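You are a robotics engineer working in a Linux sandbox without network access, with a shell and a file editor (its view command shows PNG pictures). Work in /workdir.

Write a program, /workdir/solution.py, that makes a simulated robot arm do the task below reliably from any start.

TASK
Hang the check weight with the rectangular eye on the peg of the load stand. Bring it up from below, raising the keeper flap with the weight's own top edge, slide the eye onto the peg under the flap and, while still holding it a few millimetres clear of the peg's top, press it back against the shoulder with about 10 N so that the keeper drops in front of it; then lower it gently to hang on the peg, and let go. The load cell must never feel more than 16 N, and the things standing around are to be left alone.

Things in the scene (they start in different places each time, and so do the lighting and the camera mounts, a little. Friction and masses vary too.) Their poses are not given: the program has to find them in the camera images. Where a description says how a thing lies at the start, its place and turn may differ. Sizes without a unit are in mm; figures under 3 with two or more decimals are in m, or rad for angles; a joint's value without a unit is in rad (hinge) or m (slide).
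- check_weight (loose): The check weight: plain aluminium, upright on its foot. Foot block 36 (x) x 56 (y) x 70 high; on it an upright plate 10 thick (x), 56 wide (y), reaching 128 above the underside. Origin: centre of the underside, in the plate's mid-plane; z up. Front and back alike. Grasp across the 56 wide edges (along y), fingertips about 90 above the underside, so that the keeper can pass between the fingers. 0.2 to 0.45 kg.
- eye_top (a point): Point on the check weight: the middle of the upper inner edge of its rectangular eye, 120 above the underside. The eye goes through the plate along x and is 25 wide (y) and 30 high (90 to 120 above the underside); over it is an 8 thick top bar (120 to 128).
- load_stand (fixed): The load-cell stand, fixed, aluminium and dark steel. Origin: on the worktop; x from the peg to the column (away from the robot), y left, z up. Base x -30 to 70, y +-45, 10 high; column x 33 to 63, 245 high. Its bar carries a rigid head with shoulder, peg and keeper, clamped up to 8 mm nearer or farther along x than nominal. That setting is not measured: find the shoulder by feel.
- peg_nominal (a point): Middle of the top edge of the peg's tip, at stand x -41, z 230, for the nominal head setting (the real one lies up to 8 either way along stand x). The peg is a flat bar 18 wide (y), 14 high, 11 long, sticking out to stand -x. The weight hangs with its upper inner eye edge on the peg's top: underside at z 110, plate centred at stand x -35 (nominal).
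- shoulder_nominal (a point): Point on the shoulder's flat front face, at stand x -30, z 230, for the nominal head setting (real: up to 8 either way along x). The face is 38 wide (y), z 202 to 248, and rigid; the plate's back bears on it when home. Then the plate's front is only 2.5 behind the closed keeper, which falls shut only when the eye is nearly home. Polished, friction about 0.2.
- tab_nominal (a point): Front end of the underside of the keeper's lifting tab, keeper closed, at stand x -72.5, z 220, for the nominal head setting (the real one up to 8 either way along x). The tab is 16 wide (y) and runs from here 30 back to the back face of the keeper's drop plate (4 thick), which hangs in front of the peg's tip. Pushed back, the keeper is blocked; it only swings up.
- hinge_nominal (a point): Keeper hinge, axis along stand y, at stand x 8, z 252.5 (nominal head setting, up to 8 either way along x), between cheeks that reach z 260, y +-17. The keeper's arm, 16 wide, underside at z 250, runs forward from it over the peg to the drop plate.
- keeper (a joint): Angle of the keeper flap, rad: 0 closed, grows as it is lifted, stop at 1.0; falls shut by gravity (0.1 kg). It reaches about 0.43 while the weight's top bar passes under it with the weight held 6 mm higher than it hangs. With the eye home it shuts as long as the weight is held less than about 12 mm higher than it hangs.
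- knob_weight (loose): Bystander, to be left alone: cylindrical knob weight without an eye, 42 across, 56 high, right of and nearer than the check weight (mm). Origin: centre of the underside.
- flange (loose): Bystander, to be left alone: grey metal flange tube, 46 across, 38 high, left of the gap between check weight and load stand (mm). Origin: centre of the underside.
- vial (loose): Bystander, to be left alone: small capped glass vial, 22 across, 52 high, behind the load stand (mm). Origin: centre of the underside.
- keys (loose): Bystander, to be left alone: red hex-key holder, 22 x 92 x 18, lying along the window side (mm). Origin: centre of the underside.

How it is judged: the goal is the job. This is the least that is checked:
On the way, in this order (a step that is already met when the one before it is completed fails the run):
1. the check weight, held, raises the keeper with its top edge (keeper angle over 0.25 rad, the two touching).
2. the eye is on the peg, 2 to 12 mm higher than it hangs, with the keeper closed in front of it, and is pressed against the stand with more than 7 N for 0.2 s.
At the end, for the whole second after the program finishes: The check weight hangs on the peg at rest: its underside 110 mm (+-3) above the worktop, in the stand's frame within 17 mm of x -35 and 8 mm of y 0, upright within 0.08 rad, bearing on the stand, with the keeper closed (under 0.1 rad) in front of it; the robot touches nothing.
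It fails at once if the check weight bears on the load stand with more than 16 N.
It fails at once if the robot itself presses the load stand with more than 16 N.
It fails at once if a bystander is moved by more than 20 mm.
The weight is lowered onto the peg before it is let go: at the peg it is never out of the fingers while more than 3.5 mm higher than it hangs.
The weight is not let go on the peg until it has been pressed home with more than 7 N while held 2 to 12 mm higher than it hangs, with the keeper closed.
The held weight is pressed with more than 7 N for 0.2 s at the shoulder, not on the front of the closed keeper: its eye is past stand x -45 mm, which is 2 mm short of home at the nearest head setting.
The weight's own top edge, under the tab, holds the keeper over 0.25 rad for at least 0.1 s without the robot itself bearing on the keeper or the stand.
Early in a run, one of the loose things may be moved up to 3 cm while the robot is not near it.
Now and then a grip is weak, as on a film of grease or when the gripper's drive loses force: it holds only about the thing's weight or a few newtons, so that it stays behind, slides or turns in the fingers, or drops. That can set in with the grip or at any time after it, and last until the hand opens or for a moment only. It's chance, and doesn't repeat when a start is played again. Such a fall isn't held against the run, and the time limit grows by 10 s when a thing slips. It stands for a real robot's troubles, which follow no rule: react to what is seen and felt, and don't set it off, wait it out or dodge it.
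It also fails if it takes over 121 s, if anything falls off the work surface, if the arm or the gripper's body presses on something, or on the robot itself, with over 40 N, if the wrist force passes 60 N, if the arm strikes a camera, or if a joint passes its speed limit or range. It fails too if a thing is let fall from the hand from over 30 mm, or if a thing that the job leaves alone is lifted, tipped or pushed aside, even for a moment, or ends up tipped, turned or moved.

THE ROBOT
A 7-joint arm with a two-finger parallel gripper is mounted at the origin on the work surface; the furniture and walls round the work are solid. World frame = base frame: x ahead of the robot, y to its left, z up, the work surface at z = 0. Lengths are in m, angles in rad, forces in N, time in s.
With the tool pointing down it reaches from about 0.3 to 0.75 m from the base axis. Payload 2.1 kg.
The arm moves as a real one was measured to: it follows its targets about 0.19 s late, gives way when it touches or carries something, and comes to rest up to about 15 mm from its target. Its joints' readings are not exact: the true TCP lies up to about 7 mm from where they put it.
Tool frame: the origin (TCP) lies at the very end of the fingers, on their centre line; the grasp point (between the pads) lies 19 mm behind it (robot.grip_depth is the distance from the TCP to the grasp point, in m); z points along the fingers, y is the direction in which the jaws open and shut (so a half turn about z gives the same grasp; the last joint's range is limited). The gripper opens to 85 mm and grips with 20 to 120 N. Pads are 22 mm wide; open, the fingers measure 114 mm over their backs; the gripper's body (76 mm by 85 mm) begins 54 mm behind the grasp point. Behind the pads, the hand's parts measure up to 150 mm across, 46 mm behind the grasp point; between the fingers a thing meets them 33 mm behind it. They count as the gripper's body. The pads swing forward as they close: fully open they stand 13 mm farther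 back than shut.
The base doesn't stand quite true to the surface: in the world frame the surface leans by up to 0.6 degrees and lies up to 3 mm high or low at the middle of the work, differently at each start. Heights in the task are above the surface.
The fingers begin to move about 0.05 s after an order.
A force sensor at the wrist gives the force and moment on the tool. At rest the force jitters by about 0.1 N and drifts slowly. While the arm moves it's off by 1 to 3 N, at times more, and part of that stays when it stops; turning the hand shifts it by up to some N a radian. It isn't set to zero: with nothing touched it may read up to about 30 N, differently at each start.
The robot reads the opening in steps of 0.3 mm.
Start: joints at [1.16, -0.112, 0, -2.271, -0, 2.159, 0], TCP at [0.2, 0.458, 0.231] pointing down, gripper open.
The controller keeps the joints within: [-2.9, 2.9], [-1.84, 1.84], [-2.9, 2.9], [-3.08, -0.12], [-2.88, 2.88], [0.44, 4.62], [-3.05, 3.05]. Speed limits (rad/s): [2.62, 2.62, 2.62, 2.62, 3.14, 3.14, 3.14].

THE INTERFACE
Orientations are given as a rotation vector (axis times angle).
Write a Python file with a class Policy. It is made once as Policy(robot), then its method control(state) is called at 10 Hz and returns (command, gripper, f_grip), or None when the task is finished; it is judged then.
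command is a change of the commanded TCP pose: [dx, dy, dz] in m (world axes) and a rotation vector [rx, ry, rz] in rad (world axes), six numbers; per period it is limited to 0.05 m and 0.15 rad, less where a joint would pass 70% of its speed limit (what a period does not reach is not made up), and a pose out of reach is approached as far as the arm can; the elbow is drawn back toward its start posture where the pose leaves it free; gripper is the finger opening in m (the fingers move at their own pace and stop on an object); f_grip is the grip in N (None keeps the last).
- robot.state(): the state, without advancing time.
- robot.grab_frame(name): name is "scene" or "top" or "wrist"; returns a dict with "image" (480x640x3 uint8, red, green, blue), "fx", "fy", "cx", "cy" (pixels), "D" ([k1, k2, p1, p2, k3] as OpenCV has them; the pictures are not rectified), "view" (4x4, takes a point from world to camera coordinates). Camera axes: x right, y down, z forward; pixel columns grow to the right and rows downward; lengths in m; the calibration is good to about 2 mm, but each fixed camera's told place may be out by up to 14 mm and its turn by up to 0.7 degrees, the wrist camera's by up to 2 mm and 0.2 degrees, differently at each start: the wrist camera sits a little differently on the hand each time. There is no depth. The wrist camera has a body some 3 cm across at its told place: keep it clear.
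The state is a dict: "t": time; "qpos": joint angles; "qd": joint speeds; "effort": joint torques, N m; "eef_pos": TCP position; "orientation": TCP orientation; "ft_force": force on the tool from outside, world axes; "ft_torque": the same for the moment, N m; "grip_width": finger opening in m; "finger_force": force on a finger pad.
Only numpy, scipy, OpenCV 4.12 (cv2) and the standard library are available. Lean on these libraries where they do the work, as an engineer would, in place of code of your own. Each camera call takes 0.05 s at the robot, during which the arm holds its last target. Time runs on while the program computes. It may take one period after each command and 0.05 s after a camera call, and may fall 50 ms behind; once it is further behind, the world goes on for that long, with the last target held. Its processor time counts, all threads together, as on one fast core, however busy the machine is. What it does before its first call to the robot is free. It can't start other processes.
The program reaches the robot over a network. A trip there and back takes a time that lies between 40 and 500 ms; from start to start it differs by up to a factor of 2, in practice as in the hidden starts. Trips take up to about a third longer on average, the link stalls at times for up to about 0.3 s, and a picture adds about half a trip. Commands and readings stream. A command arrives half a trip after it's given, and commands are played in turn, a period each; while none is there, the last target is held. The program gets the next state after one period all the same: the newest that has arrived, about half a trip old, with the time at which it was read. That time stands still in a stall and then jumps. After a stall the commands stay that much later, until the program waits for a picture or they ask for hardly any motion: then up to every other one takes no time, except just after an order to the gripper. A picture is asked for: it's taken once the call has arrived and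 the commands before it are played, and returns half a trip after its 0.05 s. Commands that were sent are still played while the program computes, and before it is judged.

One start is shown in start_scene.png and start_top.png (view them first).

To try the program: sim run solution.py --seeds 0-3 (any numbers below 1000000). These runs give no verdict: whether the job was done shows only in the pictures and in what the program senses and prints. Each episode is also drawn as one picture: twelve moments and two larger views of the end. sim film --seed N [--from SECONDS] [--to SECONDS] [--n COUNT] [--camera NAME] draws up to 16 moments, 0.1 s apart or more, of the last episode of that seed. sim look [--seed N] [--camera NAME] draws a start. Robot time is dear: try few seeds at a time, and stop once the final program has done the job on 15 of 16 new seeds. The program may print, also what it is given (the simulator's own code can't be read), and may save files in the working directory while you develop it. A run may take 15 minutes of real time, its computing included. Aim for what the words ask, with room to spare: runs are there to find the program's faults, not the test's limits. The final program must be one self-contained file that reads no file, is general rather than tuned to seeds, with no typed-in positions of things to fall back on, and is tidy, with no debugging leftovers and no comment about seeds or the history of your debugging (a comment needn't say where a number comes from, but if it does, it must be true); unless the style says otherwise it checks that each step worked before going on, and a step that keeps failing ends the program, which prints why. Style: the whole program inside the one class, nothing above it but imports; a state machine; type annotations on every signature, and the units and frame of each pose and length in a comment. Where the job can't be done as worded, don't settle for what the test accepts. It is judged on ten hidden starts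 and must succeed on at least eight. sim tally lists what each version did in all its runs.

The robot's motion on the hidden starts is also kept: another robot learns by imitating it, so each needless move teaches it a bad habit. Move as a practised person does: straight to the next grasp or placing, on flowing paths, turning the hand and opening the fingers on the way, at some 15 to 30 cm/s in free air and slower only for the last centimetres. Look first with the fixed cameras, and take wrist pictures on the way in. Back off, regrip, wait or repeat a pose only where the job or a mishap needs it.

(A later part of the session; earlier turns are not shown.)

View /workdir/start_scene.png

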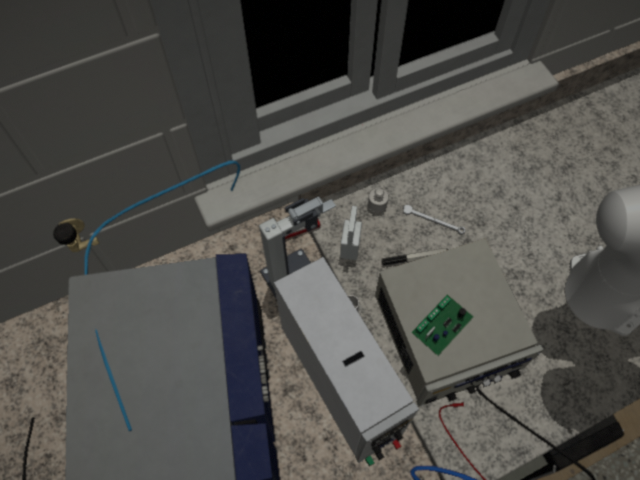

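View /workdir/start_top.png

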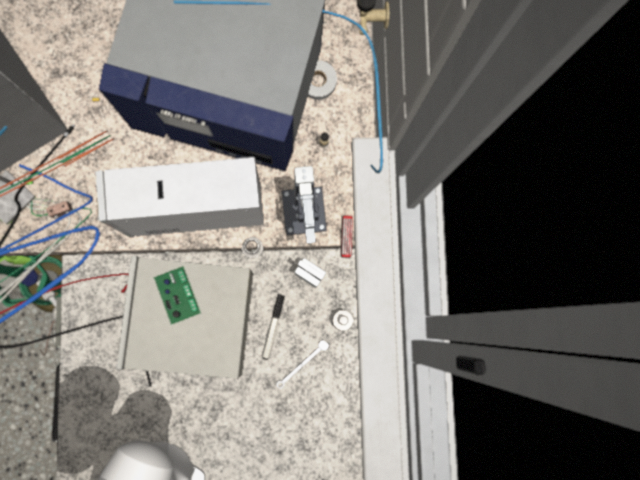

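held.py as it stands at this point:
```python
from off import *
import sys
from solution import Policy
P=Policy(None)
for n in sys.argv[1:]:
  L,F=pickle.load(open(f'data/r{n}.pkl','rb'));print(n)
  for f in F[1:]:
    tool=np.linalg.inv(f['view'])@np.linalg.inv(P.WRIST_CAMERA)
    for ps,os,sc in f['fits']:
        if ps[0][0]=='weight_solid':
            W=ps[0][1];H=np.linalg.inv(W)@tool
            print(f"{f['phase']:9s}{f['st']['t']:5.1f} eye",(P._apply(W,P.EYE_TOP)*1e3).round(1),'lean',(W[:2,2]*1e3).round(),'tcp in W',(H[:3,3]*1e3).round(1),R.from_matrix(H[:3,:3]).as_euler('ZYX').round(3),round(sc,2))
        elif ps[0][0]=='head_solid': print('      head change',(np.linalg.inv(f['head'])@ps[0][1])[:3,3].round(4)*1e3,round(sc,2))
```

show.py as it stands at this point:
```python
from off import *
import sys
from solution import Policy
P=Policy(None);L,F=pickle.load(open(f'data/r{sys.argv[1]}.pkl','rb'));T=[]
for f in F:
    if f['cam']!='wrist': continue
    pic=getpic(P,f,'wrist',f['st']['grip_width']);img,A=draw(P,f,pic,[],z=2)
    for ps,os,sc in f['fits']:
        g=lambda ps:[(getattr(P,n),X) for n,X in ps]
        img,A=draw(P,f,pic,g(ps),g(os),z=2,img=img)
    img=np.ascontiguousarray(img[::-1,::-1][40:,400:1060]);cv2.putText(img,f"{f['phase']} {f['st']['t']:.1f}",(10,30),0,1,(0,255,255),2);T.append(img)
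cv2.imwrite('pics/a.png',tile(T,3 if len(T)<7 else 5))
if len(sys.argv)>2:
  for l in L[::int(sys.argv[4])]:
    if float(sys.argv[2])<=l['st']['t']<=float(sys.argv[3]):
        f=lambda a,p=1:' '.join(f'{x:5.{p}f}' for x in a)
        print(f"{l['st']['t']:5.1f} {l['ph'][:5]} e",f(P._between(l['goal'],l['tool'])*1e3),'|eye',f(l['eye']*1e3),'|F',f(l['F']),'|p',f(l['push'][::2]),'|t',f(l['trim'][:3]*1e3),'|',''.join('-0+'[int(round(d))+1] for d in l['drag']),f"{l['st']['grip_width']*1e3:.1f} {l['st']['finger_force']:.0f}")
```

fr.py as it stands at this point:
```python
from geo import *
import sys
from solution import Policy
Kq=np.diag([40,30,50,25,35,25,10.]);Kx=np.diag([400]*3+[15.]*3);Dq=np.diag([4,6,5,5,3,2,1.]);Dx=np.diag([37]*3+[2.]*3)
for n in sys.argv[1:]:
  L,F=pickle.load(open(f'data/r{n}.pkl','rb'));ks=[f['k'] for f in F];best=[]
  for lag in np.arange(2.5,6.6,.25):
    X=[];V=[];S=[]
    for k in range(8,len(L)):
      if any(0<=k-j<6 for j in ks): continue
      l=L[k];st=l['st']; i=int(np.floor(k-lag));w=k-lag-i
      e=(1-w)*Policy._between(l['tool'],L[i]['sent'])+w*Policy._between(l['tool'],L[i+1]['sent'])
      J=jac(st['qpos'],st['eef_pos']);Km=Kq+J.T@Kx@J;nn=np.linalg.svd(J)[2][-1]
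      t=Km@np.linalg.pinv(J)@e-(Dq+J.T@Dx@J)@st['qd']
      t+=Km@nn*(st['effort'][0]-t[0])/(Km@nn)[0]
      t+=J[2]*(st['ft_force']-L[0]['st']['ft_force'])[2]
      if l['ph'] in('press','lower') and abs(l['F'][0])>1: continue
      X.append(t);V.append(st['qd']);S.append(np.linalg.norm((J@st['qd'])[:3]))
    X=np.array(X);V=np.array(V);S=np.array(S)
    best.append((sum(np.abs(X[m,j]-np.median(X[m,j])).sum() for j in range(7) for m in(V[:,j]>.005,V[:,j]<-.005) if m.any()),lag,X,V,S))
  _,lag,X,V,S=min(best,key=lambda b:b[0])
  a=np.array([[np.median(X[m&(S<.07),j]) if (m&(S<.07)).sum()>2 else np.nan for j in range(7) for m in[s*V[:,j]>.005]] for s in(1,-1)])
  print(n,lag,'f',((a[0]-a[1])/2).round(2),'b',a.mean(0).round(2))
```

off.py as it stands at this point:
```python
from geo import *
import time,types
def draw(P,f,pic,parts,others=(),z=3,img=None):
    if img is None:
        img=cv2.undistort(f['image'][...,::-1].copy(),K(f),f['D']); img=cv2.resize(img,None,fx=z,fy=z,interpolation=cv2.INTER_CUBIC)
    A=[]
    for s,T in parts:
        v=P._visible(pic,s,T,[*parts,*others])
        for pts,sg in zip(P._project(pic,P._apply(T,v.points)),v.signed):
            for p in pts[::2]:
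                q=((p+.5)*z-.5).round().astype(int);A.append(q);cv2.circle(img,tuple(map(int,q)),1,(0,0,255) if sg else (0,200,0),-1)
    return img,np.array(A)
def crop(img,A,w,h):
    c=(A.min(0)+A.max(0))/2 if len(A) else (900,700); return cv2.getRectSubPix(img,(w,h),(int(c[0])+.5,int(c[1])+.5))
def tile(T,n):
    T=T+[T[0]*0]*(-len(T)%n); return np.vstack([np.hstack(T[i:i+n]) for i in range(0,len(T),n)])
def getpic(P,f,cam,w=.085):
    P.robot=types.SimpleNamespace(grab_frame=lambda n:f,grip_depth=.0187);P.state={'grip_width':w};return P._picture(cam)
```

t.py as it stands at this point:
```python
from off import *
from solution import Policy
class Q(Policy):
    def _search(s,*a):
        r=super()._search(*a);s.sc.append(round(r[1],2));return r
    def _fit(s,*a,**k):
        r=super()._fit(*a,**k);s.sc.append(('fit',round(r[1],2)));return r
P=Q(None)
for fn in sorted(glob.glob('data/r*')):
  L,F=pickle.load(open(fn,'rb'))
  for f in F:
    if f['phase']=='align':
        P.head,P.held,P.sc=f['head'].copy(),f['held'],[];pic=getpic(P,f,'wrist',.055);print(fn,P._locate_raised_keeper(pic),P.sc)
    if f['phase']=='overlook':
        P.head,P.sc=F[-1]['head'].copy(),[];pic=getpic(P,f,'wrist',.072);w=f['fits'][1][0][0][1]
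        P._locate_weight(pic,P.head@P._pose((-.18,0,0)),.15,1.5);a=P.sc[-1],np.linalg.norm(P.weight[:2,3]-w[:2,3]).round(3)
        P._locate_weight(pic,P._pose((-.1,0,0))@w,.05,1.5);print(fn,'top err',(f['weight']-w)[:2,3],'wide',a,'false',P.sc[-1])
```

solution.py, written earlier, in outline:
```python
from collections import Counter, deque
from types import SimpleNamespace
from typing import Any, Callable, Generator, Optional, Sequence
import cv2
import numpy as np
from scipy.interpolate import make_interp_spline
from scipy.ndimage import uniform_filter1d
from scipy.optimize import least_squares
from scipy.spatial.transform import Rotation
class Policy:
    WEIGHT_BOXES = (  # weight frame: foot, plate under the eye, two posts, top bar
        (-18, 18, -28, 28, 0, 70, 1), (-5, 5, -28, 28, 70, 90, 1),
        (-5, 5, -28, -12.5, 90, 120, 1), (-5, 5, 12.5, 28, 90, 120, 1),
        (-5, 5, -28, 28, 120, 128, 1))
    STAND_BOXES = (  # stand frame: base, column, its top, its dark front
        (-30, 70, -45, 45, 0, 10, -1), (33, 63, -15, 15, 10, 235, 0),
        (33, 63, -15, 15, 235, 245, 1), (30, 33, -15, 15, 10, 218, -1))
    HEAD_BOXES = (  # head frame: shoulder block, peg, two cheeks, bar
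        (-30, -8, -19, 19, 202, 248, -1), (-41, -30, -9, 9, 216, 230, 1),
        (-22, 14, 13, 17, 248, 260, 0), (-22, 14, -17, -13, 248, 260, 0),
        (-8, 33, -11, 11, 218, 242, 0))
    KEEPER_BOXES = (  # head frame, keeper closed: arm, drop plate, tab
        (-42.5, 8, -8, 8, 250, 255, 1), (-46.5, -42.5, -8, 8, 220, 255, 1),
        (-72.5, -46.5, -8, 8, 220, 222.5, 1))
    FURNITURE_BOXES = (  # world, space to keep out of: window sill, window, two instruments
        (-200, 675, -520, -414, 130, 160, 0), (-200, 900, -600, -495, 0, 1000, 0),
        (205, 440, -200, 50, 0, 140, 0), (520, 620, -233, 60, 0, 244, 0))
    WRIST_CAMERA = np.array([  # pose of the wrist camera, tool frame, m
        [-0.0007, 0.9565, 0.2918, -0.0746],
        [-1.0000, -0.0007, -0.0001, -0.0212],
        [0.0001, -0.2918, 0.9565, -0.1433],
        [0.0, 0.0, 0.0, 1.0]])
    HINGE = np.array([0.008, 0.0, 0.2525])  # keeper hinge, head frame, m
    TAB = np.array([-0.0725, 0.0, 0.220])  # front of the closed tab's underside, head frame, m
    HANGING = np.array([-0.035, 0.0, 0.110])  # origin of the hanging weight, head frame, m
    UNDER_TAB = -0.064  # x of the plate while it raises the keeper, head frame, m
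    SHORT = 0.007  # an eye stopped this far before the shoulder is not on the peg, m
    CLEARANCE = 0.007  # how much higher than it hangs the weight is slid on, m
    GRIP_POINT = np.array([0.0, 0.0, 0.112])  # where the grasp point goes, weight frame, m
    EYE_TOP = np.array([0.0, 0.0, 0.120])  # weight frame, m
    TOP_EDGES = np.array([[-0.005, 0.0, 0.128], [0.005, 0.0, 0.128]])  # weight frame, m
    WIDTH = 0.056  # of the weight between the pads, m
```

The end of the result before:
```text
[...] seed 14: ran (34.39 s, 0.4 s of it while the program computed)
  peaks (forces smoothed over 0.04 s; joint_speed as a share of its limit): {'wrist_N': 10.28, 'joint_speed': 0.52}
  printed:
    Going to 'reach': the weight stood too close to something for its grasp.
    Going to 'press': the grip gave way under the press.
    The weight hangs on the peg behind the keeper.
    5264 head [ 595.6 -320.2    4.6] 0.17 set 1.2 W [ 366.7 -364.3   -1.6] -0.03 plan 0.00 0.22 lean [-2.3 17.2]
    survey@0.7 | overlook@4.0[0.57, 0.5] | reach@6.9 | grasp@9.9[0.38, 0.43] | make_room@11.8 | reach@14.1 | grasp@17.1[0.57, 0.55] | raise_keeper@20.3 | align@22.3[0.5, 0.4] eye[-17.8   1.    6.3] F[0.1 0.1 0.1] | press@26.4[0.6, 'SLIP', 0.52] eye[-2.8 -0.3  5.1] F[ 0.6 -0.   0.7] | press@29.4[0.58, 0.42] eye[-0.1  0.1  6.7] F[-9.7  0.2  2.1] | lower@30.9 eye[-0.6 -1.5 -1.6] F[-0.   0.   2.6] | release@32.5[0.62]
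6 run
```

```bash
cd /workdir; python3 held.py 0015 5264; python3 show.py 2662 9 12.2 1;python3 show.py 2662 18.5 21 2; cp pics/a.png pics/b.png; python3 show.py 5264 23 31 2
```

View /workdir/pics/b.png

```text
0015
overlook   4.1 eye [ 440.9 -336.3  115.8] lean [-1.  7.] tcp in W [  2.5  60.1 360.2] [-0.385 -0.155 -3.132] 0.52
grasp      6.4 eye [ 436.2 -330.7  123.9] lean [-2.  8.] tcp in W [ -6.1  -3.5 140.5] [-0.032 -0.22  -3.137] 0.5
grasp      9.7 eye [ 438.4 -330.8  123.2] lean [-1.  7.] tcp in W [ 3.6 -1.3 96. ] [ 0.01  -0.225  3.135] 0.48
align     13.3 eye [ 527.4 -318.2  239.7] lean [1. 4.] tcp in W [ 3.6 -1.2 96.4] [ 0.01  -0.228  3.135] 0.46
      head change [ 1.5 -0.3 -0. ] 0.38
press     18.5 eye [ 553.2 -315.8  239.4] lean [-1. 12.] tcp in W [ 3.4 -1.1 96.3] [ 0.01  -0.226  3.134] 0.47
      head change [-4.1  0.4  1.8] 0.43
release   23.3 eye [ 551.4 -315.4  234.2] lean [-2. 18.] tcp in W [ -8.1  -0.3 174.3] [ 0.004 -0.244 -3.135] 0.54
5264
overlook   4.0 eye [ 366.4 -369.1  118.4] lean [-2. 18.] tcp in W [ 37.2  84.7 358.2] [ 0.038 -0.154 -3.122] 0.5
grasp      6.9 eye [ 361.4 -368.5  107.6] lean [-2. 17.] tcp in W [  1.3  30.4 161.3] [-1.507 -0.22   3.136] 0.38
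grasp      9.3 eye [ 363.6 -362.2  117.3] lean [-2. 17.] tcp in W [ 0.1  4.  82.8] [-1.576 -0.218  3.141] 0.43
grasp     14.1 eye [ 359.2 -318.8  120.6] lean [-4. 17.] tcp in W [ -4.9   0.3 142.3] [-0.063 -0.232  3.133] 0.57
grasp     16.6 eye [ 359.4 -321.6  120.9] lean [-5. 17.] tcp in W [ 7.1 -0.4 93.4] [ 0.001 -0.221  3.137] 0.55
align     20.3 eye [ 534.1 -325.4  236.2] lean [-5. 17.] tcp in W [ 7.  -0.3 93.5] [ 0.001 -0.217  3.137] 0.5
      head change [-1.4 -1.2 -0. ] 0.4
press     25.0 eye [ 559.9 -319.2  238.1] lean [-11.  22.] tcp in W [13.2 -0.2 96. ] [ 0.001 -0.216  3.138] 0.6
      head change [-2.  -0.3  1.7] 0.52
press     28.9 eye [ 560.4 -321.8  241.4] lean [-6. 19.] tcp in W [13.1 -0.3 96. ] [ 0.001 -0.211  3.138] 0.58
      head change [0.1 0.3 0.9] 0.42
release   32.5 eye [ 559.9 -325.4  232.5] lean [-10.  20.] tcp in W [  3.8   4.9 172.4] [ 0.007 -0.219 -3.136] 0.62
  9.0 grasp e   3.5  -2.4   1.8   0.1  -5.1   3.5 |eye -144.0 -19.1 -250.7 |F   2.5  -7.8   1.0 |p   0.0   0.0 |t   1.8  -3.8   3.7 | -+++--+ 72.0 0
  9.1 grasp e   4.2  -2.9   2.7   1.7  -5.4   4.4 |eye -143.3 -19.3 -249.8 |F   2.7  -7.9   0.8 |p   0.0   0.0 |t   2.1  -4.0   4.0 | -0++--+ 72.0 0
  9.2 grasp e   4.3  -2.3   2.9   5.1  -4.4   5.4 |eye -173.8 -32.5 -109.8 |F   1.8  -6.3   2.4 |p   0.0   0.0 |t   1.0  -3.4   3.3 | -0+0-0+ 59.1 1
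  9.9 raise e   4.2  -2.3   0.6   5.5  -3.2   6.5 |eye -171.8 -32.9 -111.6 |F   3.0  -8.0   1.7 |p   0.0   3.2 |t   0.1  -2.9   2.8 | --+0--+ 55.6 23
 10.0 raise e   3.4  -1.9  -4.3   4.5  -2.3   5.3 |eye -171.8 -32.9 -111.6 |F   3.0  -8.0   1.5 |p   0.0   3.2 |t  -0.8  -2.3   2.3 | --0+--+ 55.6 23
 10.1 raise e   2.1  -1.3 -11.8   3.0  -1.1   4.1 |eye -171.8 -32.9 -111.6 |F   2.9  -8.0   1.5 |p   0.0   3.2 |t  -1.6  -1.9   1.8 | ---+--+ 55.6 23
 10.2 raise e  -0.5  -0.9 -23.7   1.5   0.2   7.4 |eye -171.8 -32.9 -111.6 |F   3.0  -8.0   1.5 |p   0.0   3.2 |t  -2.0  -1.6   2.1 | ---+--+ 55.6 23
 10.3 raise e  -4.0  -1.0 -37.4   0.6   1.0  15.8 |eye -171.8 -32.9 -111.6 |F   3.1  -8.2   1.3 |p   0.0   3.2 |t  -2.2  -1.6   2.6 | ---+--+ 55.6 23
 10.4 raise e  -9.2  -1.9 -51.8  -0.2   1.2  28.6 |eye -171.9 -33.2 -111.4 |F   2.8  -8.2  -1.2 |p   0.0   3.2 |t  -2.2  -1.5   3.0 | --++--+ 55.6 22
 10.5 raise e -18.7  -3.7 -63.1  -0.9   1.5  43.2 |eye -172.3 -33.9 -110.3 |F   2.7  -7.4  -1.4 |p   0.0   3.2 |t  -2.2  -1.3   3.1 | --++--+ 55.6 22
 10.6 raise e -31.6  -5.2 -69.1  -0.1   2.3  57.1 |eye -173.0 -34.2 -107.7 |F   2.9  -7.4  -1.1 |p   0.0   3.2 |t  -2.2  -1.1   3.1 | 0-++--+ 55.6 20
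 10.7 set_d e -30.3  -5.0 -60.9   1.1   2.5  53.0 |eye -173.4 -34.4 -102.2 |F   1.8  -7.4  -1.0 |p   0.0   3.2 |t  -2.2  -1.0   3.1 | -++-++- 55.6 17
 10.8 set_d e -26.1  -4.4 -47.6   3.2   2.2  43.8 |eye -172.7 -34.3 -94.3 |F   2.0  -7.9  -1.6 |p   0.0   3.2 |t  -2.1  -0.8   3.0 | -++-++- 55.3 21
 10.9 find_ e -22.9  -4.2 -33.4   5.5   0.1  36.2 |eye -169.6 -33.9 -80.2 |F   1.7  -8.0   0.5 |p   0.0   3.2 |t  -2.1  -0.7   2.9 | -++-++- 49.1 0
 11.0 find_ e -15.5  -4.0 -14.7   4.2  -7.6  23.5 |eye -162.5 -33.0 -61.4 |F   3.4  -7.7   0.9 |p   0.0   3.2 |t  -2.0  -0.6   2.8 | -++-0+0 45.9 0
 11.1 find_ e  -6.2  -2.2   2.3   2.6 -15.0   9.8 |eye -153.6 -30.3 -44.4 |F   2.4  -8.2   0.7 |p   0.0   3.2 |t  -1.6  -0.4   2.4 | -++-0++ 45.9 0
 11.2 find_ e   3.2  -0.3  13.3  -3.2 -24.5   1.2 |eye -144.7 -27.5 -33.5 |F   3.2  -7.6   3.2 |p   0.0   3.2 |t  -1.7  -0.4   0.7 | -++0-++ 45.9 0
 11.3 find_ e   5.4   2.8  13.4  -3.3 -24.5   4.2 |eye -142.8 -24.2 -33.4 |F   2.8  -7.9   1.7 |p   0.0   0.0 |t  -1.8  -0.5   1.1 | -+++--+ 45.9 0
 11.4 find_ e   3.3   3.3   9.8  -1.8 -20.2   2.2 |eye -144.9 -23.9 -37.0 |F   2.5  -7.6   0.6 |p   0.0   0.0 |t  -1.9  -0.6   1.5 | -+++--+ 45.9 0
 11.4 find_ e   3.3   3.3   9.8  -1.8 -20.2   2.2 |eye -144.9 -23.9 -37.0 |F   2.5  -7.6   0.6 |p   0.0   0.0 |t  -2.0  -0.7   2.0 | -+++--+ 45.9 0
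 11.4 find_ e   3.3   3.3   9.8  -1.8 -20.2   2.2 |eye -144.9 -23.9 -37.0 |F   2.5  -7.6   0.6 |p   0.0   0.0 |t  -2.0  -0.7   2.3 | -+++--+ 45.9 0
 11.7 find_ e  -0.9   2.9   3.0   0.6 -10.7  -3.4 |eye -148.8 -24.6 -43.7 |F   2.7  -8.3   1.2 |p   0.0   0.0 |t  -2.0  -0.7   2.4 | -+++--+ 45.9 0
 11.8 find_ e  -0.7   3.5   2.6  -0.7  -8.2  -2.0 |eye -148.6 -24.0 -44.0 |F   2.6  -8.2   0.8 |p   0.0   0.0 |t  -1.9  -0.6   2.4 | -+++--+ 45.9 0
 11.9 find_ e  -0.6   4.1   2.1  -1.1  -6.1  -1.1 |eye -148.4 -23.4 -44.6 |F   2.4  -7.8   1.1 |p   0.0   0.0 |t  -1.8  -0.5   1.9 | -+++--+ 51.7 0
 11.9 find_ e  -0.6   4.1   1.9  -1.1  -5.4  -0.9 |eye -148.5 -23.3 -44.8 |F   2.7  -8.0   1.2 |p   0.0   0.0 |t  -1.8  -0.5   1.7 | -+++--+ 56.7 0
 12.1 reach e   4.1   4.5   1.1   0.3   0.1  -7.2 |eye -148.6 -24.3 -46.9 |F   2.6  -8.1   0.7 |p   0.0   0.0 |t  -1.5  -1.7   1.7 | --0-00- 69.1 0
 18.6 raise e -65.9   2.0  -1.1   5.4  -8.0  29.0 |eye -115.2 -18.5 -29.3 |F   1.6  -8.1  -2.6 |p   0.0   3.2 |t   0.0  -1.1   3.4 | ++++--+ 55.3 50
 18.7 raise e -49.2   6.9  -1.2   5.3  -4.6  16.1 |eye -88.0 -12.0 -28.7 |F   2.9  -8.0  -3.8 |p   0.0   3.2 |t   0.1  -2.0   3.1 | ++++--+ 55.3 50
 19.0 raise e -33.2   6.7  -6.9   6.6  -0.7   8.3 |eye -66.1 -10.7 -30.1 |F   2.9  -8.1  -3.5 |p   0.0   3.2 |t   0.0  -2.7   3.7 | ++0+--+ 55.3 50
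 19.2 raise e -22.6   3.1 -14.9   5.5   1.3   5.1 |eye -54.3 -13.1 -30.6 |F   3.1  -8.6  -3.6 |p   0.0   3.2 |t  -0.1  -2.7   4.4 | +-0+--+ 55.3 50
 19.4 raise e -12.0   1.9 -22.6   4.5   1.9   4.5 |eye -43.3 -13.2 -30.2 |F   2.8  -7.7  -3.5 |p   0.0   3.2 |t  -0.1  -2.6   4.8 | +--+--+ 55.3 50
 19.6 raise e  -4.3  -0.4 -26.6   4.1   2.2  23.0 |eye -35.1 -13.9 -27.1 |F   2.9  -7.9  -4.0 |p   0.0   3.2 |t   0.1  -2.6   4.9 | +--0--+ 55.3 50
 19.8 raise e  -2.4  -5.3 -23.0   2.0   0.5 106.4 |eye -32.0 -15.0 -19.3 |F   2.7  -8.5  -3.3 |p   0.0   3.2 |t   0.3  -2.4   4.7 | +----++ 55.3 50
 20.0 raise e  -3.5 -10.0 -17.3   2.7   2.7 228.7 |eye -31.6 -14.8 -11.6 |F   1.9  -8.1  -4.2 |p   0.0   3.2 |t   0.2  -2.2   4.6 | +----++ 55.3 50
 20.2 raise e  -4.2 -12.9 -11.5   0.9   2.6 274.8 |eye -31.5 -14.9  -4.7 |F   2.4  -7.9  -3.5 |p   0.0   3.2 |t   0.3  -2.0   5.1 | +----++ 55.3 50
 20.4 raise e  -3.8 -10.7  -7.4  -2.0   4.9 209.7 |eye -31.4 -11.9  -0.4 |F   1.8  -8.2  -4.3 |p   0.0   3.2 |t   0.6  -1.6   6.0 | 0-+--+0 55.3 50
 23.0 press e -10.4  -1.5  -0.1   0.3   0.7   0.5 |eye -13.4   0.3   6.9 |F   0.1  -0.0  -0.0 |p   0.0   3.2 |t  -0.0  -4.4   5.2 | 0+++--+ 55.3 45
 23.2 press e  -7.7  -1.4   1.6  -1.0  -3.9   0.7 |eye  -8.1  -0.1   8.6 |F   1.0   0.3   0.2 |p   0.0   3.2 |t  -0.1  -4.3   4.6 | -+++--+ 55.3 45
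 23.4 press e  -3.4  -1.0   2.5  -1.6  -5.7   1.0 |eye  -3.7  -0.4   9.4 |F   0.4  -0.2   0.8 |p   0.8   3.2 |t  -0.1  -4.1   3.7 | -+++--+ 55.3 45
 23.6 press e  -2.1  -1.6   2.4  -1.6  -3.7   0.2 |eye  -2.5  -1.2   9.4 |F   0.5  -0.2   0.7 |p   2.4   3.2 |t  -0.1  -3.7   3.2 | -+++--+ 55.3 45
 23.8 press e  -1.6  -1.7   1.6  -1.0  -0.8   0.2 |eye  -1.9  -1.4   8.6 |F  -0.9  -0.1   1.0 |p   3.9   3.2 |t  -0.2  -3.3   3.6 | -+++--+ 55.3 45
 24.0 press e  -1.5  -1.7   0.8  -1.3   1.1   0.7 |eye  -1.7  -1.4   7.8 |F  -2.0  -0.3   1.0 |p   5.5   3.2 |t  -0.3  -2.9   3.9 | -++0--+ 55.3 45
 24.2 press e  -1.3  -1.3   0.5  -2.0   2.1   0.6 |eye  -1.5  -1.1   7.5 |F  -2.8  -0.5   0.9 |p   7.1   3.2 |t  -0.3  -2.8   3.7 | -0+0--+ 55.3 45
 24.4 press e  -1.2  -1.0   0.5  -2.5   2.7   0.5 |eye  -1.2  -0.7   7.5 |F  -3.5  -0.6   1.1 |p   8.7   3.2 |t  -0.3  -2.7   3.4 | -0+0-0+ 55.3 45
 24.6 press e  -0.3   0.6   0.5  -1.5   2.4   1.0 |eye  -0.1   0.7   7.6 |F  -3.5  -0.7   1.2 |p  10.3   3.2 |t  -0.3  -3.0   3.6 | -0+-00+ 55.3 44
 24.8 press e   0.8   2.4   0.6  -0.5   2.1   2.3 |eye   1.2   2.3   7.6 |F  -3.3  -0.7   1.1 |p  11.8   3.2 |t  -0.1  -4.0   3.8 | -0+000+ 55.3 43
 25.0 press e   2.0   3.5   0.9  -1.2   0.0   3.9 |eye  -1.6   3.3   3.6 |F  -2.6  -0.8   1.3 |p   0.0   3.2 |t   0.1  -5.2   3.3 | -++000+ 55.3 42
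 25.7 press e   0.3  -1.1   0.6  -4.2  -5.5  -2.9 |eye  -3.1  -0.9   4.3 |F   3.1  -0.5   0.6 |p   0.0   3.2 |t  -0.2  -3.2   3.3 | -+++--+ 53.5 126
 25.9 press e  -0.7  -1.3  -0.4  -4.3  -6.6  -2.9 |eye  -3.1  -0.9   4.3 |F   3.0  -0.5   0.7 |p   0.0   3.2 |t  -0.3  -2.6   3.5 | 0+++--+ 53.5 126
 26.1 press e  -1.5  -1.4  -2.0  -3.3  -6.3  -2.6 |eye  -2.9  -0.9   3.8 |F   0.5  -0.2   0.7 |p   0.0   3.2 |t  -0.3  -2.8   3.6 | 0+++--+ 53.5 126
 26.2 press e  -2.7  -1.0  -2.6  -0.7  -4.3  -1.6 |eye  -2.9  -0.5   4.3 |F   0.6   0.1   0.7 |p   0.0   3.2 |t  -0.2  -3.2   3.4 | ++++--+ 53.5 126
 26.4 press e  -2.3  -0.5  -1.2   1.4  -2.6  -0.3 |eye  -2.4  -0.1   5.7 |F   0.3  -0.1   0.6 |p   0.0   3.2 |t  -0.3  -3.0   3.4 | ++++--+ 53.5 126
 26.6 press e  -1.1  -0.1   0.2   2.3  -1.7   0.4 |eye  -1.1   0.0   7.2 |F   0.4   0.1   0.8 |p   1.6   3.2 |t  -0.3  -2.8   3.5 | ++++--+ 53.5 126
 26.9 press e  -0.5  -0.2   0.7   2.0   0.2   0.7 |eye  -0.5  -0.1   7.7 |F  -0.0  -0.1   0.8 |p   3.2   3.2 |t  -0.3  -2.8   3.5 | 0+++--+ 53.5 126
 27.0 press e  -0.5  -0.1   0.6   1.6   0.6   0.8 |eye  -0.5  -0.1   7.6 |F  -0.7  -0.4   0.7 |p   4.7   3.2 |t  -0.3  -2.9   3.4 | 0++0-0+ 53.5 126
 27.2 press e  -0.5   0.0   0.6   0.8   1.2   1.4 |eye  -0.4   0.0   7.6 |F  -1.5  -0.5   0.9 |p   6.3   3.2 |t  -0.3  -3.0   3.4 | 0++0-0+ 53.5 126
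 27.4 press e  -0.4   0.1   0.6  -0.1   1.9   2.0 |eye  -0.4   0.1   7.6 |F  -2.3  -0.6   0.9 |p   7.9   3.2 |t  -0.3  -3.0   3.5 | 0++0-0+ 53.5 126
 27.6 press e  -0.4   0.2   0.6  -0.7   2.4   2.5 |eye  -0.3   0.2   7.6 |F  -3.3  -0.8   1.2 |p   9.5   3.2 |t  -0.3  -3.1   3.5 | 00+0-++ 53.5 126
 27.9 press e  -0.4   0.3   0.5  -1.2   2.7   2.8 |eye  -0.3   0.3   7.6 |F  -4.3  -1.0   1.2 |p  11.0   3.2 |t  -0.2  -3.2   3.5 | -0+0-++ 53.5 126
 28.1 press e  -0.3   0.4   0.5  -1.2   2.8   2.8 |eye  -0.2   0.4   7.6 |F  -5.2  -1.2   1.1 |p  12.6   3.2 |t  -0.2  -3.3   3.4 | -0+00++ 53.5 126
 28.2 press e  -0.2   0.4   0.6  -1.4   2.5   2.9 |eye  -0.1   0.4   7.6 |F  -6.7  -0.6   1.0 |p  13.6   3.2 |t  -0.2  -3.4   3.5 | -0+00++ 53.5 126
 28.4 press e  -0.2   0.4   0.6  -1.6   2.3   2.9 |eye  -0.0   0.4   7.7 |F  -8.4  -0.1   1.2 |p  13.5   3.2 |t  -0.2  -3.5   3.5 | -0+-0++ 53.5 126
 28.7 press e  -0.1   0.4   0.6  -1.6   2.1   2.9 |eye   0.0   0.4   7.7 |F  -9.5   0.0   1.5 |p  13.2   3.2 |t  -0.2  -3.6   3.5 | -0+-+++ 53.5 126
 28.9 press e  -0.1   0.4   0.6  -1.7   2.1   2.9 |eye  -0.1   0.1   6.7 |F  -9.7   0.1   1.9 |p  13.2   3.2 |t  -0.2  -3.7   3.2 | -0+-+++ 53.5 126
 29.5 lower e  -0.1   0.3   2.4  -1.7   2.1   2.9 |eye  -0.1   0.1   6.7 |F  -9.9   0.4   2.4 |p  10.5   3.2 |t  -0.1  -3.7   3.4 | -++-+++ 53.5 126
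 29.7 lower e  -0.1   0.3   4.1  -1.7   2.1   2.9 |eye  -0.1   0.1   6.7 |F  -9.8   0.5   2.7 |p   7.9   3.2 |t  -0.1  -3.8   3.4 | -++-++0 53.5 126
 29.9 lower e  -0.2   0.1   5.4  -2.5   1.2   2.5 |eye  -0.2  -0.0   6.2 |F  -8.2   0.2   2.3 |p   5.2   3.2 |t  -0.1  -3.8   3.4 | -++-++0 53.5 126
 30.1 lower e  -0.2  -0.3   5.8  -4.2  -0.4   1.5 |eye  -0.3  -0.2   4.8 |F  -5.8   0.4   1.8 |p   2.5   3.2 |t  -0.1  -3.7   3.4 | -++-++0 53.5 126
 30.3 lower e  -0.3  -0.6   3.8  -5.2  -1.1   0.5 |eye  -0.4  -0.5   2.8 |F  -3.6  -0.0   1.4 |p   2.5   2.5 |t  -0.2  -3.6   3.4 | -++-+0- 53.5 126
 30.5 lower e  -0.3  -1.4   1.6  -5.8  -1.7  -1.1 |eye  -0.5  -1.2   0.6 |F  -1.2  -0.0   1.1 |p   2.5   1.8 |t  -0.2  -3.1   3.4 | -++0+0- 53.5 126
 30.7 lower e  -0.3  -1.7  -0.4  -3.9  -1.9  -3.7 |eye  -0.6  -1.5  -1.5 |F   0.5  -0.4   0.9 |p   2.5   1.1 |t  -0.3  -2.6   3.4 | -++0+-- 53.5 126
 30.9 relea e  -0.3  -1.7  -0.5  -3.2  -2.2  -4.2 |eye  -0.6  -1.5  -1.6 |F   0.0   0.0   2.4 |p   0.0   0.0 |t  -0.3  -2.8   3.4 | -++0+-- 53.5 126
```

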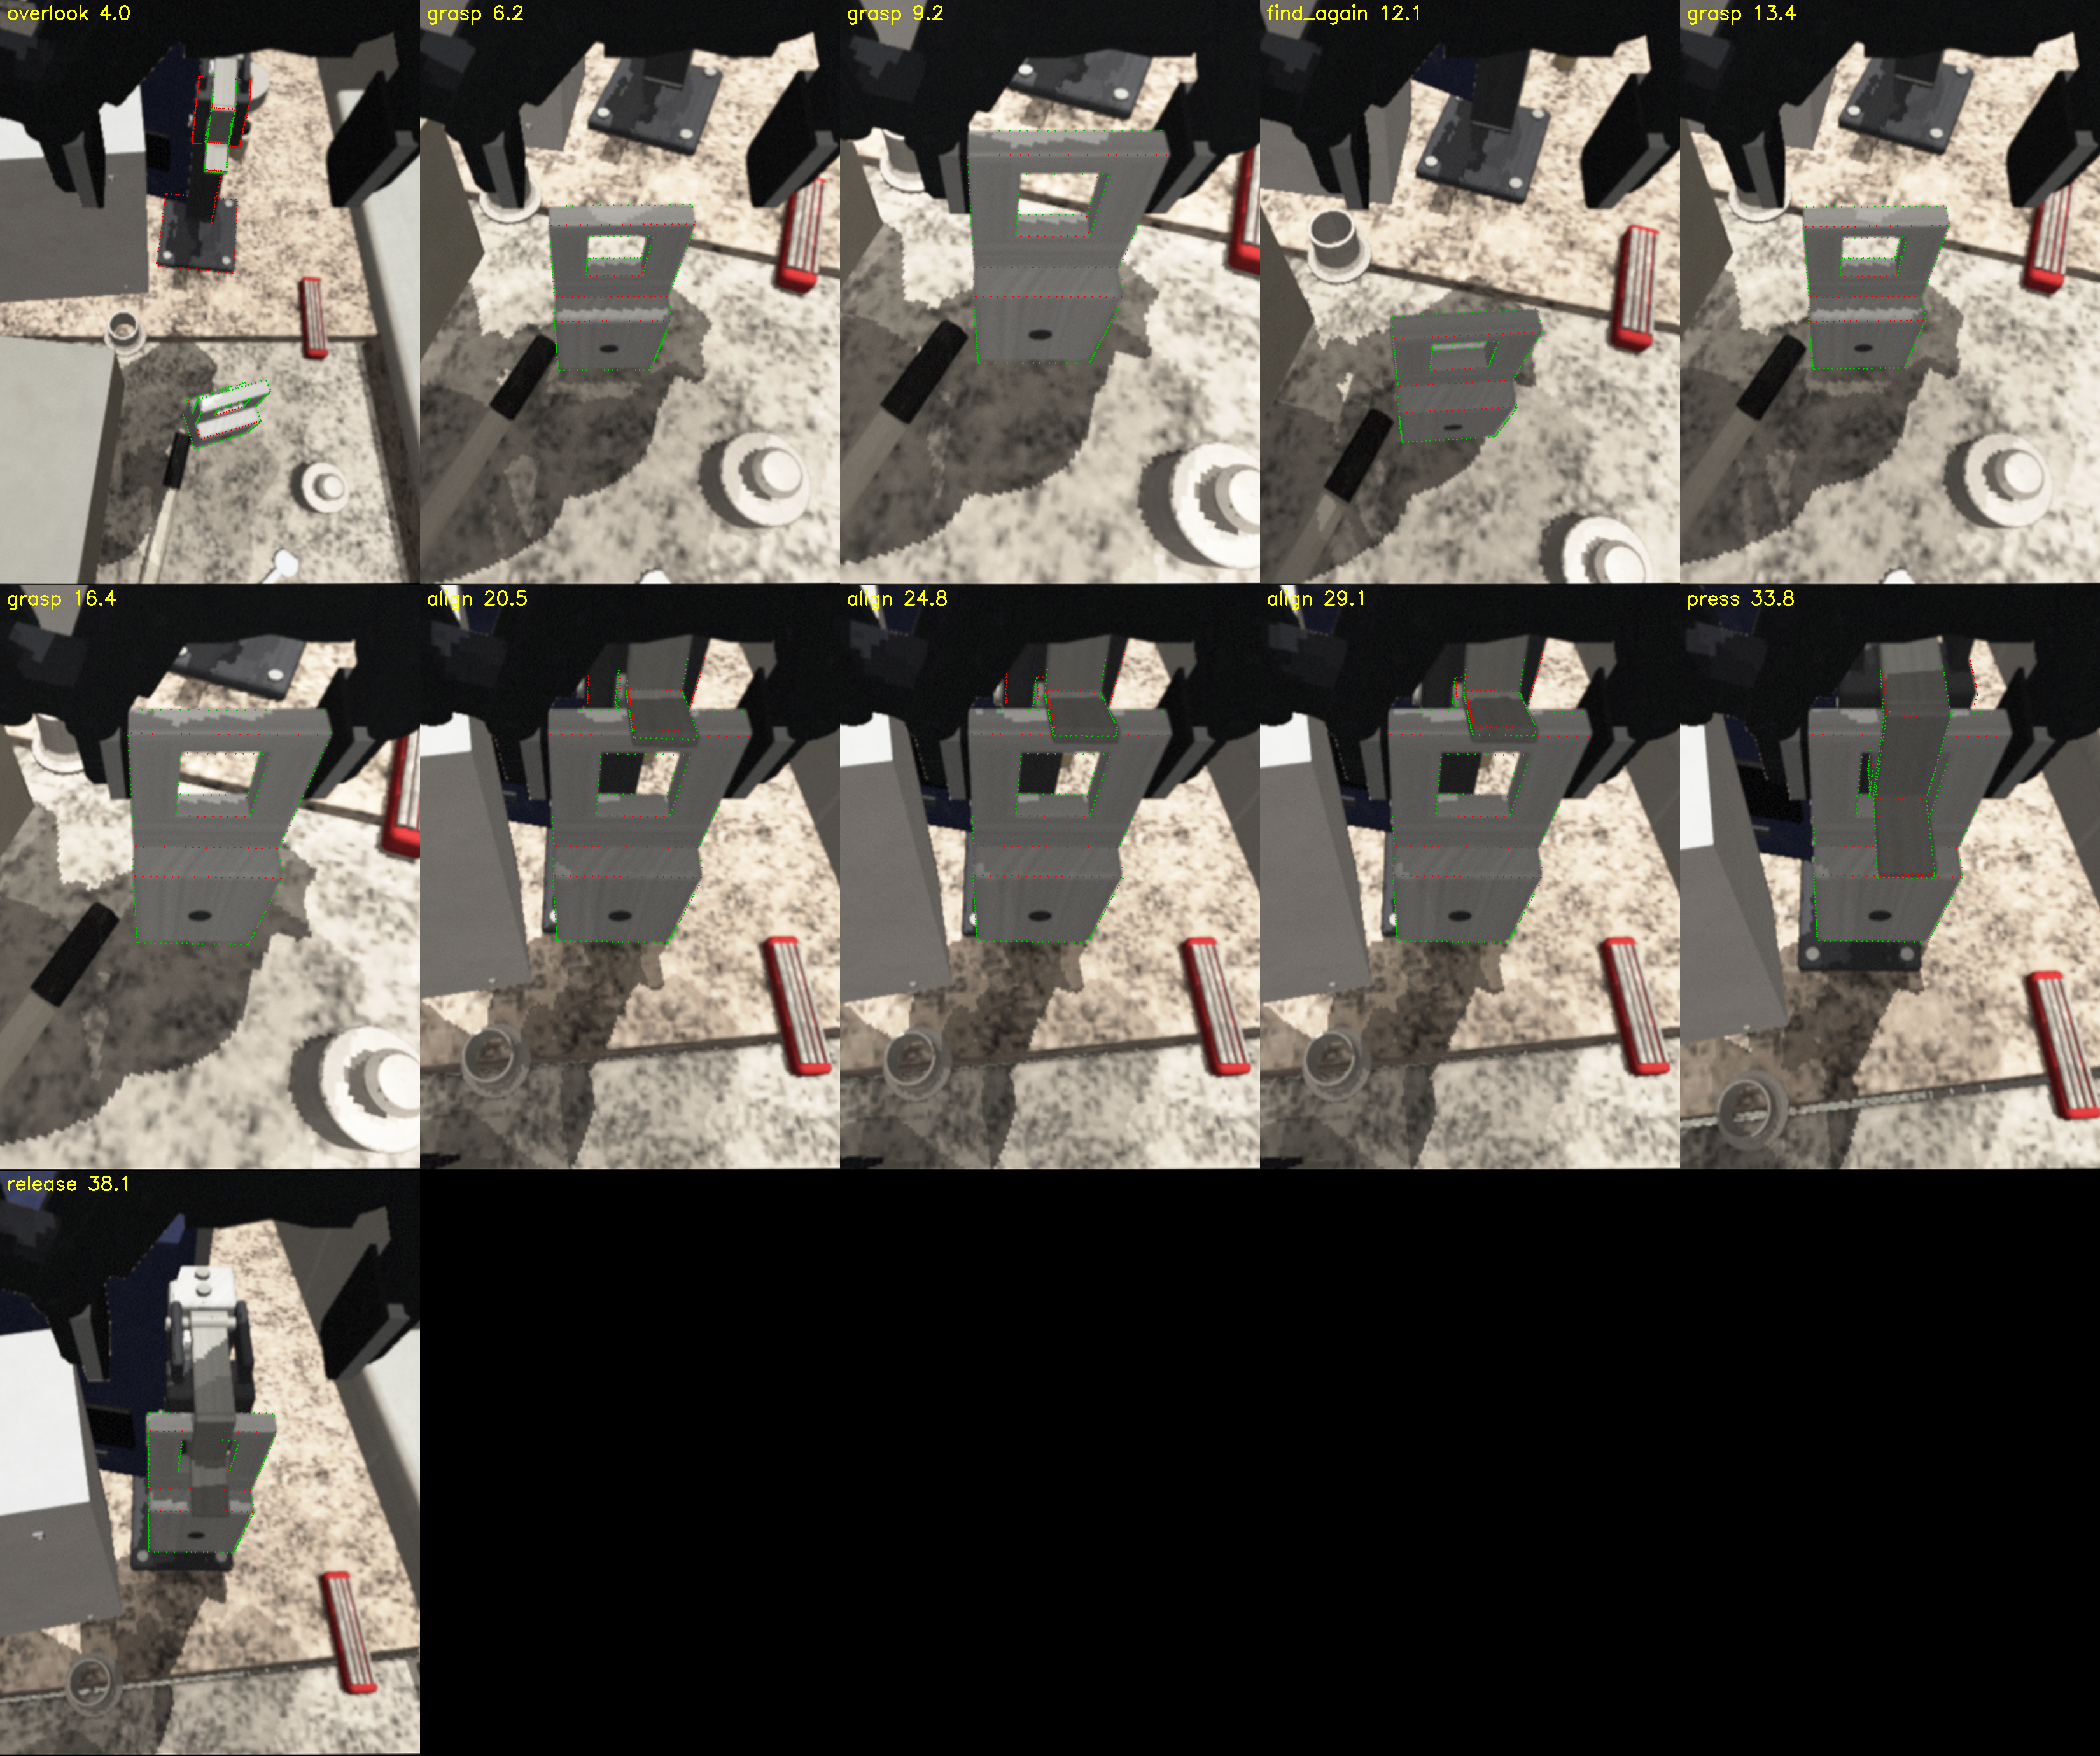

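```bash
cd /workdir; python3 fr.py $(ls data | grep ^r | cut -c2-5); cat > t.py <<'E'
from off import *
from solution import Policy
P=Policy(None);tab=P._solid(P.KEEPER_BOXES[2:],.003,.00015)
for fn in sorted(glob.glob('data/r*')):
  L,F=pickle.load(open(fn,'rb'))
  lo=[l for l in L if l['ph']=='lower']
  for f in F:
    if f['phase']=='align':
        H=P.head=f['head'].copy();pic=getpic(P,f,'wrist',.055);W=pic.tool@f['held'];o=P._weight_parts(W)
        true=(P._apply(np.linalg.inv(H)@lo[-1]['tool']@F[-1]['held'],P.EYE_TOP)[2]-.23)*1e3
        c=[P._search(pic,lambda p:P._head_parts(p,W),[P._pose((0,0,z))@H],P._grid((.01,.008,0),.0005),o) for z in np.arange(-.006,.0061,.002)]
        r=max(c,key=lambda a:a[1])[0]
        x,s=P._fit(pic,lambda p:P._head_parts(P._pose(p)@H,W),(.004,.004,.002),o,r[:3,3]-H[:3,3]);h=P._pose(x)@H
        g=P._grid((.002,.0005,0),.0005)
        ts=[P._match(pic,[(tab,P._head_parts(h,w)[1][1])],g,o).max() for w in(W,None)]
        print(fn,'true dz %.1f'%true,np.round([a[1] for a in c],2),(x*1e3).round(1),round(s,2),np.round(ts,2),round(P._keeper_angle(h,W),2))
E
OMP_NUM_THREADS=1 python3 t.py
```

```text
0015 5.5 f [ nan 1.    nan 0.78 0.8  0.76 0.32] b [  nan -1.56   nan  1.3   0.05  0.6   0.01]
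2311 5.75 f [ nan 0.14  nan  nan 0.55 0.97 0.24] b [  nan -1.03   nan   nan -0.16  0.65  0.01]
2662 5.25 f [0.81 1.01 0.46 0.65 0.84 0.78 0.34] b [-0.62 -1.72  0.23  1.46 -0.    0.63  0.01]
2822 4.5 f [0.68 0.96  nan 0.14 0.92 0.98 0.37] b [-0.5  -1.77   nan  2.13  0.17  0.88 -0.03]
3305 5.5 f [ 0.79  0.69 -0.    0.42  0.91  0.93  0.34] b [-0.28 -1.32  0.38  1.57  0.18  0.6  -0.05]
3799 5.25 f [ 0.74 -0.25  2.71  0.72  2.86  2.47 -0.77] b [-0.12  0.13  1.59  1.4  -2.27 -1.01 -0.95]
4420 5.25 f [0.69 0.97  nan 1.    nan 0.87  nan] b [-0.41 -1.59   nan  1.12   nan  0.71   nan]
4795 5.75 f [ nan 1.01  nan 1.66 0.87 0.87 0.33] b [  nan -1.54   nan  0.51  0.05  0.67 -0.01]
5121 4.75 f [ nan 1.13  nan  nan 0.98 0.89 0.33] b [  nan -1.67   nan   nan  0.11  0.68 -0.  ]
5264 4.5 f [ 0.82  0.77 -0.18  0.56  0.93  0.98  0.37] b [-0.25 -1.29  0.02  1.22  0.19  0.64 -0.07]
5506 5.5 f [ nan 0.76 0.31 0.3  0.94 0.88 0.38] b [  nan -1.75 -0.16  2.03  0.2   0.75 -0.04]
5993 4.5 f [0.77 1.   0.11 0.21 0.72 0.95 0.27] b [-0.17 -6.9   2.53  2.19 -0.94 -1.02  0.01]
8180 4.5 f [ nan 0.99  nan  nan 0.91 0.88 0.35] b [  nan -1.53   nan   nan  0.21  0.69 -0.05]
9169 5.75 f [0.25 0.88  nan 0.14 0.72 0.93 0.28] b [-0.82 -1.12   nan  1.26 -0.16  0.38  0.03]
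data/r0015.pkl true dz -0.5 [0.44 0.53 0.45 0.42 0.44 0.43 0.38] [ 0.9 -0.1  1.3] 0.44 [0.36 0.16] 0.35
data/r2311.pkl true dz -2.4 [0.49 0.5  0.48 0.51 0.49 0.48 0.47] [ 3.7 -2.6  0.2] 0.46 [0.45 0.13] 0.36
data/r2662.pkl true dz 1.1 [0.37 0.45 0.43 0.39 0.42 0.44 0.46] [-2.4  0.1  0.6] 0.39 [0.37 0.16] 0.33
data/r2662.pkl true dz 1.1 [0.4  0.43 0.43 0.39 0.38 0.41 0.43] [ 1.1 -1.1 -0. ] 0.33 [0.33 0.13] 0.36
data/r2662.pkl true dz 1.1 [0.41 0.45 0.42 0.38 0.39 0.41 0.42] [ 1.1 -1.1 -0.1] 0.33 [0.32 0.13] 0.37
data/r2822.pkl true dz -0.6 [0.48 0.49 0.49 0.5  0.54 0.51 0.5 ] [0.5 1.5 1. ] 0.48 [0.42 0.19] 0.34
data/r3305.pkl true dz -0.6 [0.31 0.41 0.4  0.45 0.42 0.39 0.39] [ 2.1 -2.5 -0.8] 0.45 [0.32 0.15] 0.37
data/r3799.pkl true dz -1.7 [0.38 0.43 0.4  0.39 0.42 0.42 0.4 ] [ 2.9 -3.6 -0.2] 0.37 [0.4  0.16] 0.29
data/r4420.pkl true dz 0.5 [0.43 0.51 0.54 0.53 0.56 0.58 0.57] [ 1.  -2.5  0.1] 0.52 [0.4  0.17] 0.35
data/r4795.pkl true dz 0.5 [0.44 0.42 0.49 0.52 0.49 0.52 0.5 ] [ 1.7 -1.1 -0.2] 0.52 [0.39 0.15] 0.36
data/r5121.pkl true dz 0.7 [0.29 0.31 0.39 0.43 0.42 0.4  0.38] [-1.2 -1.3  0.9] 0.43 [0.25 0.11] 0.38
data/r5264.pkl true dz 1.0 [0.37 0.4  0.4  0.41 0.42 0.43 0.41] [-1.3 -1.4 -0.1] 0.41 [0.28 0.14] 0.36
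data/r5506.pkl true dz -0.6 [0.39 0.4  0.4  0.41 0.4  0.43 0.41] [ 1.5  1.3 -0.2] 0.44 [0.35 0.15] 0.35
data/r5993.pkl true dz 3.1 [0.29 0.32 0.3  0.31 0.32 0.33 0.34] [-0.4  4.4 -0.2] 0.22 [0.17 0.16] 0.35
data/r5993.pkl true dz 3.1 [0.27 0.3  0.31 0.33 0.32 0.35 0.35] [-1.7  3.9 -0.1] 0.26 [0.19 0.1 ] 0.39
data/r5993.pkl true dz 3.1 [0.3  0.32 0.35 0.35 0.33 0.33 0.35] [ 0.1  3.6 -0.6] 0.29 [0.26 0.13] 0.37
data/r8180.pkl true dz -1.6 [0.53 0.53 0.49 0.49 0.46 0.43 0.41] [ 3.8 -1.1 -0.5] 0.48 [0.43 0.19] 0.35
data/r9169.pkl true dz -0.6 [0.44 0.48 0.46 0.46 0.43 0.44 0.45] [ 1.1 -0.5  0.3] 0.43 [0.41 0.15] 0.39
```

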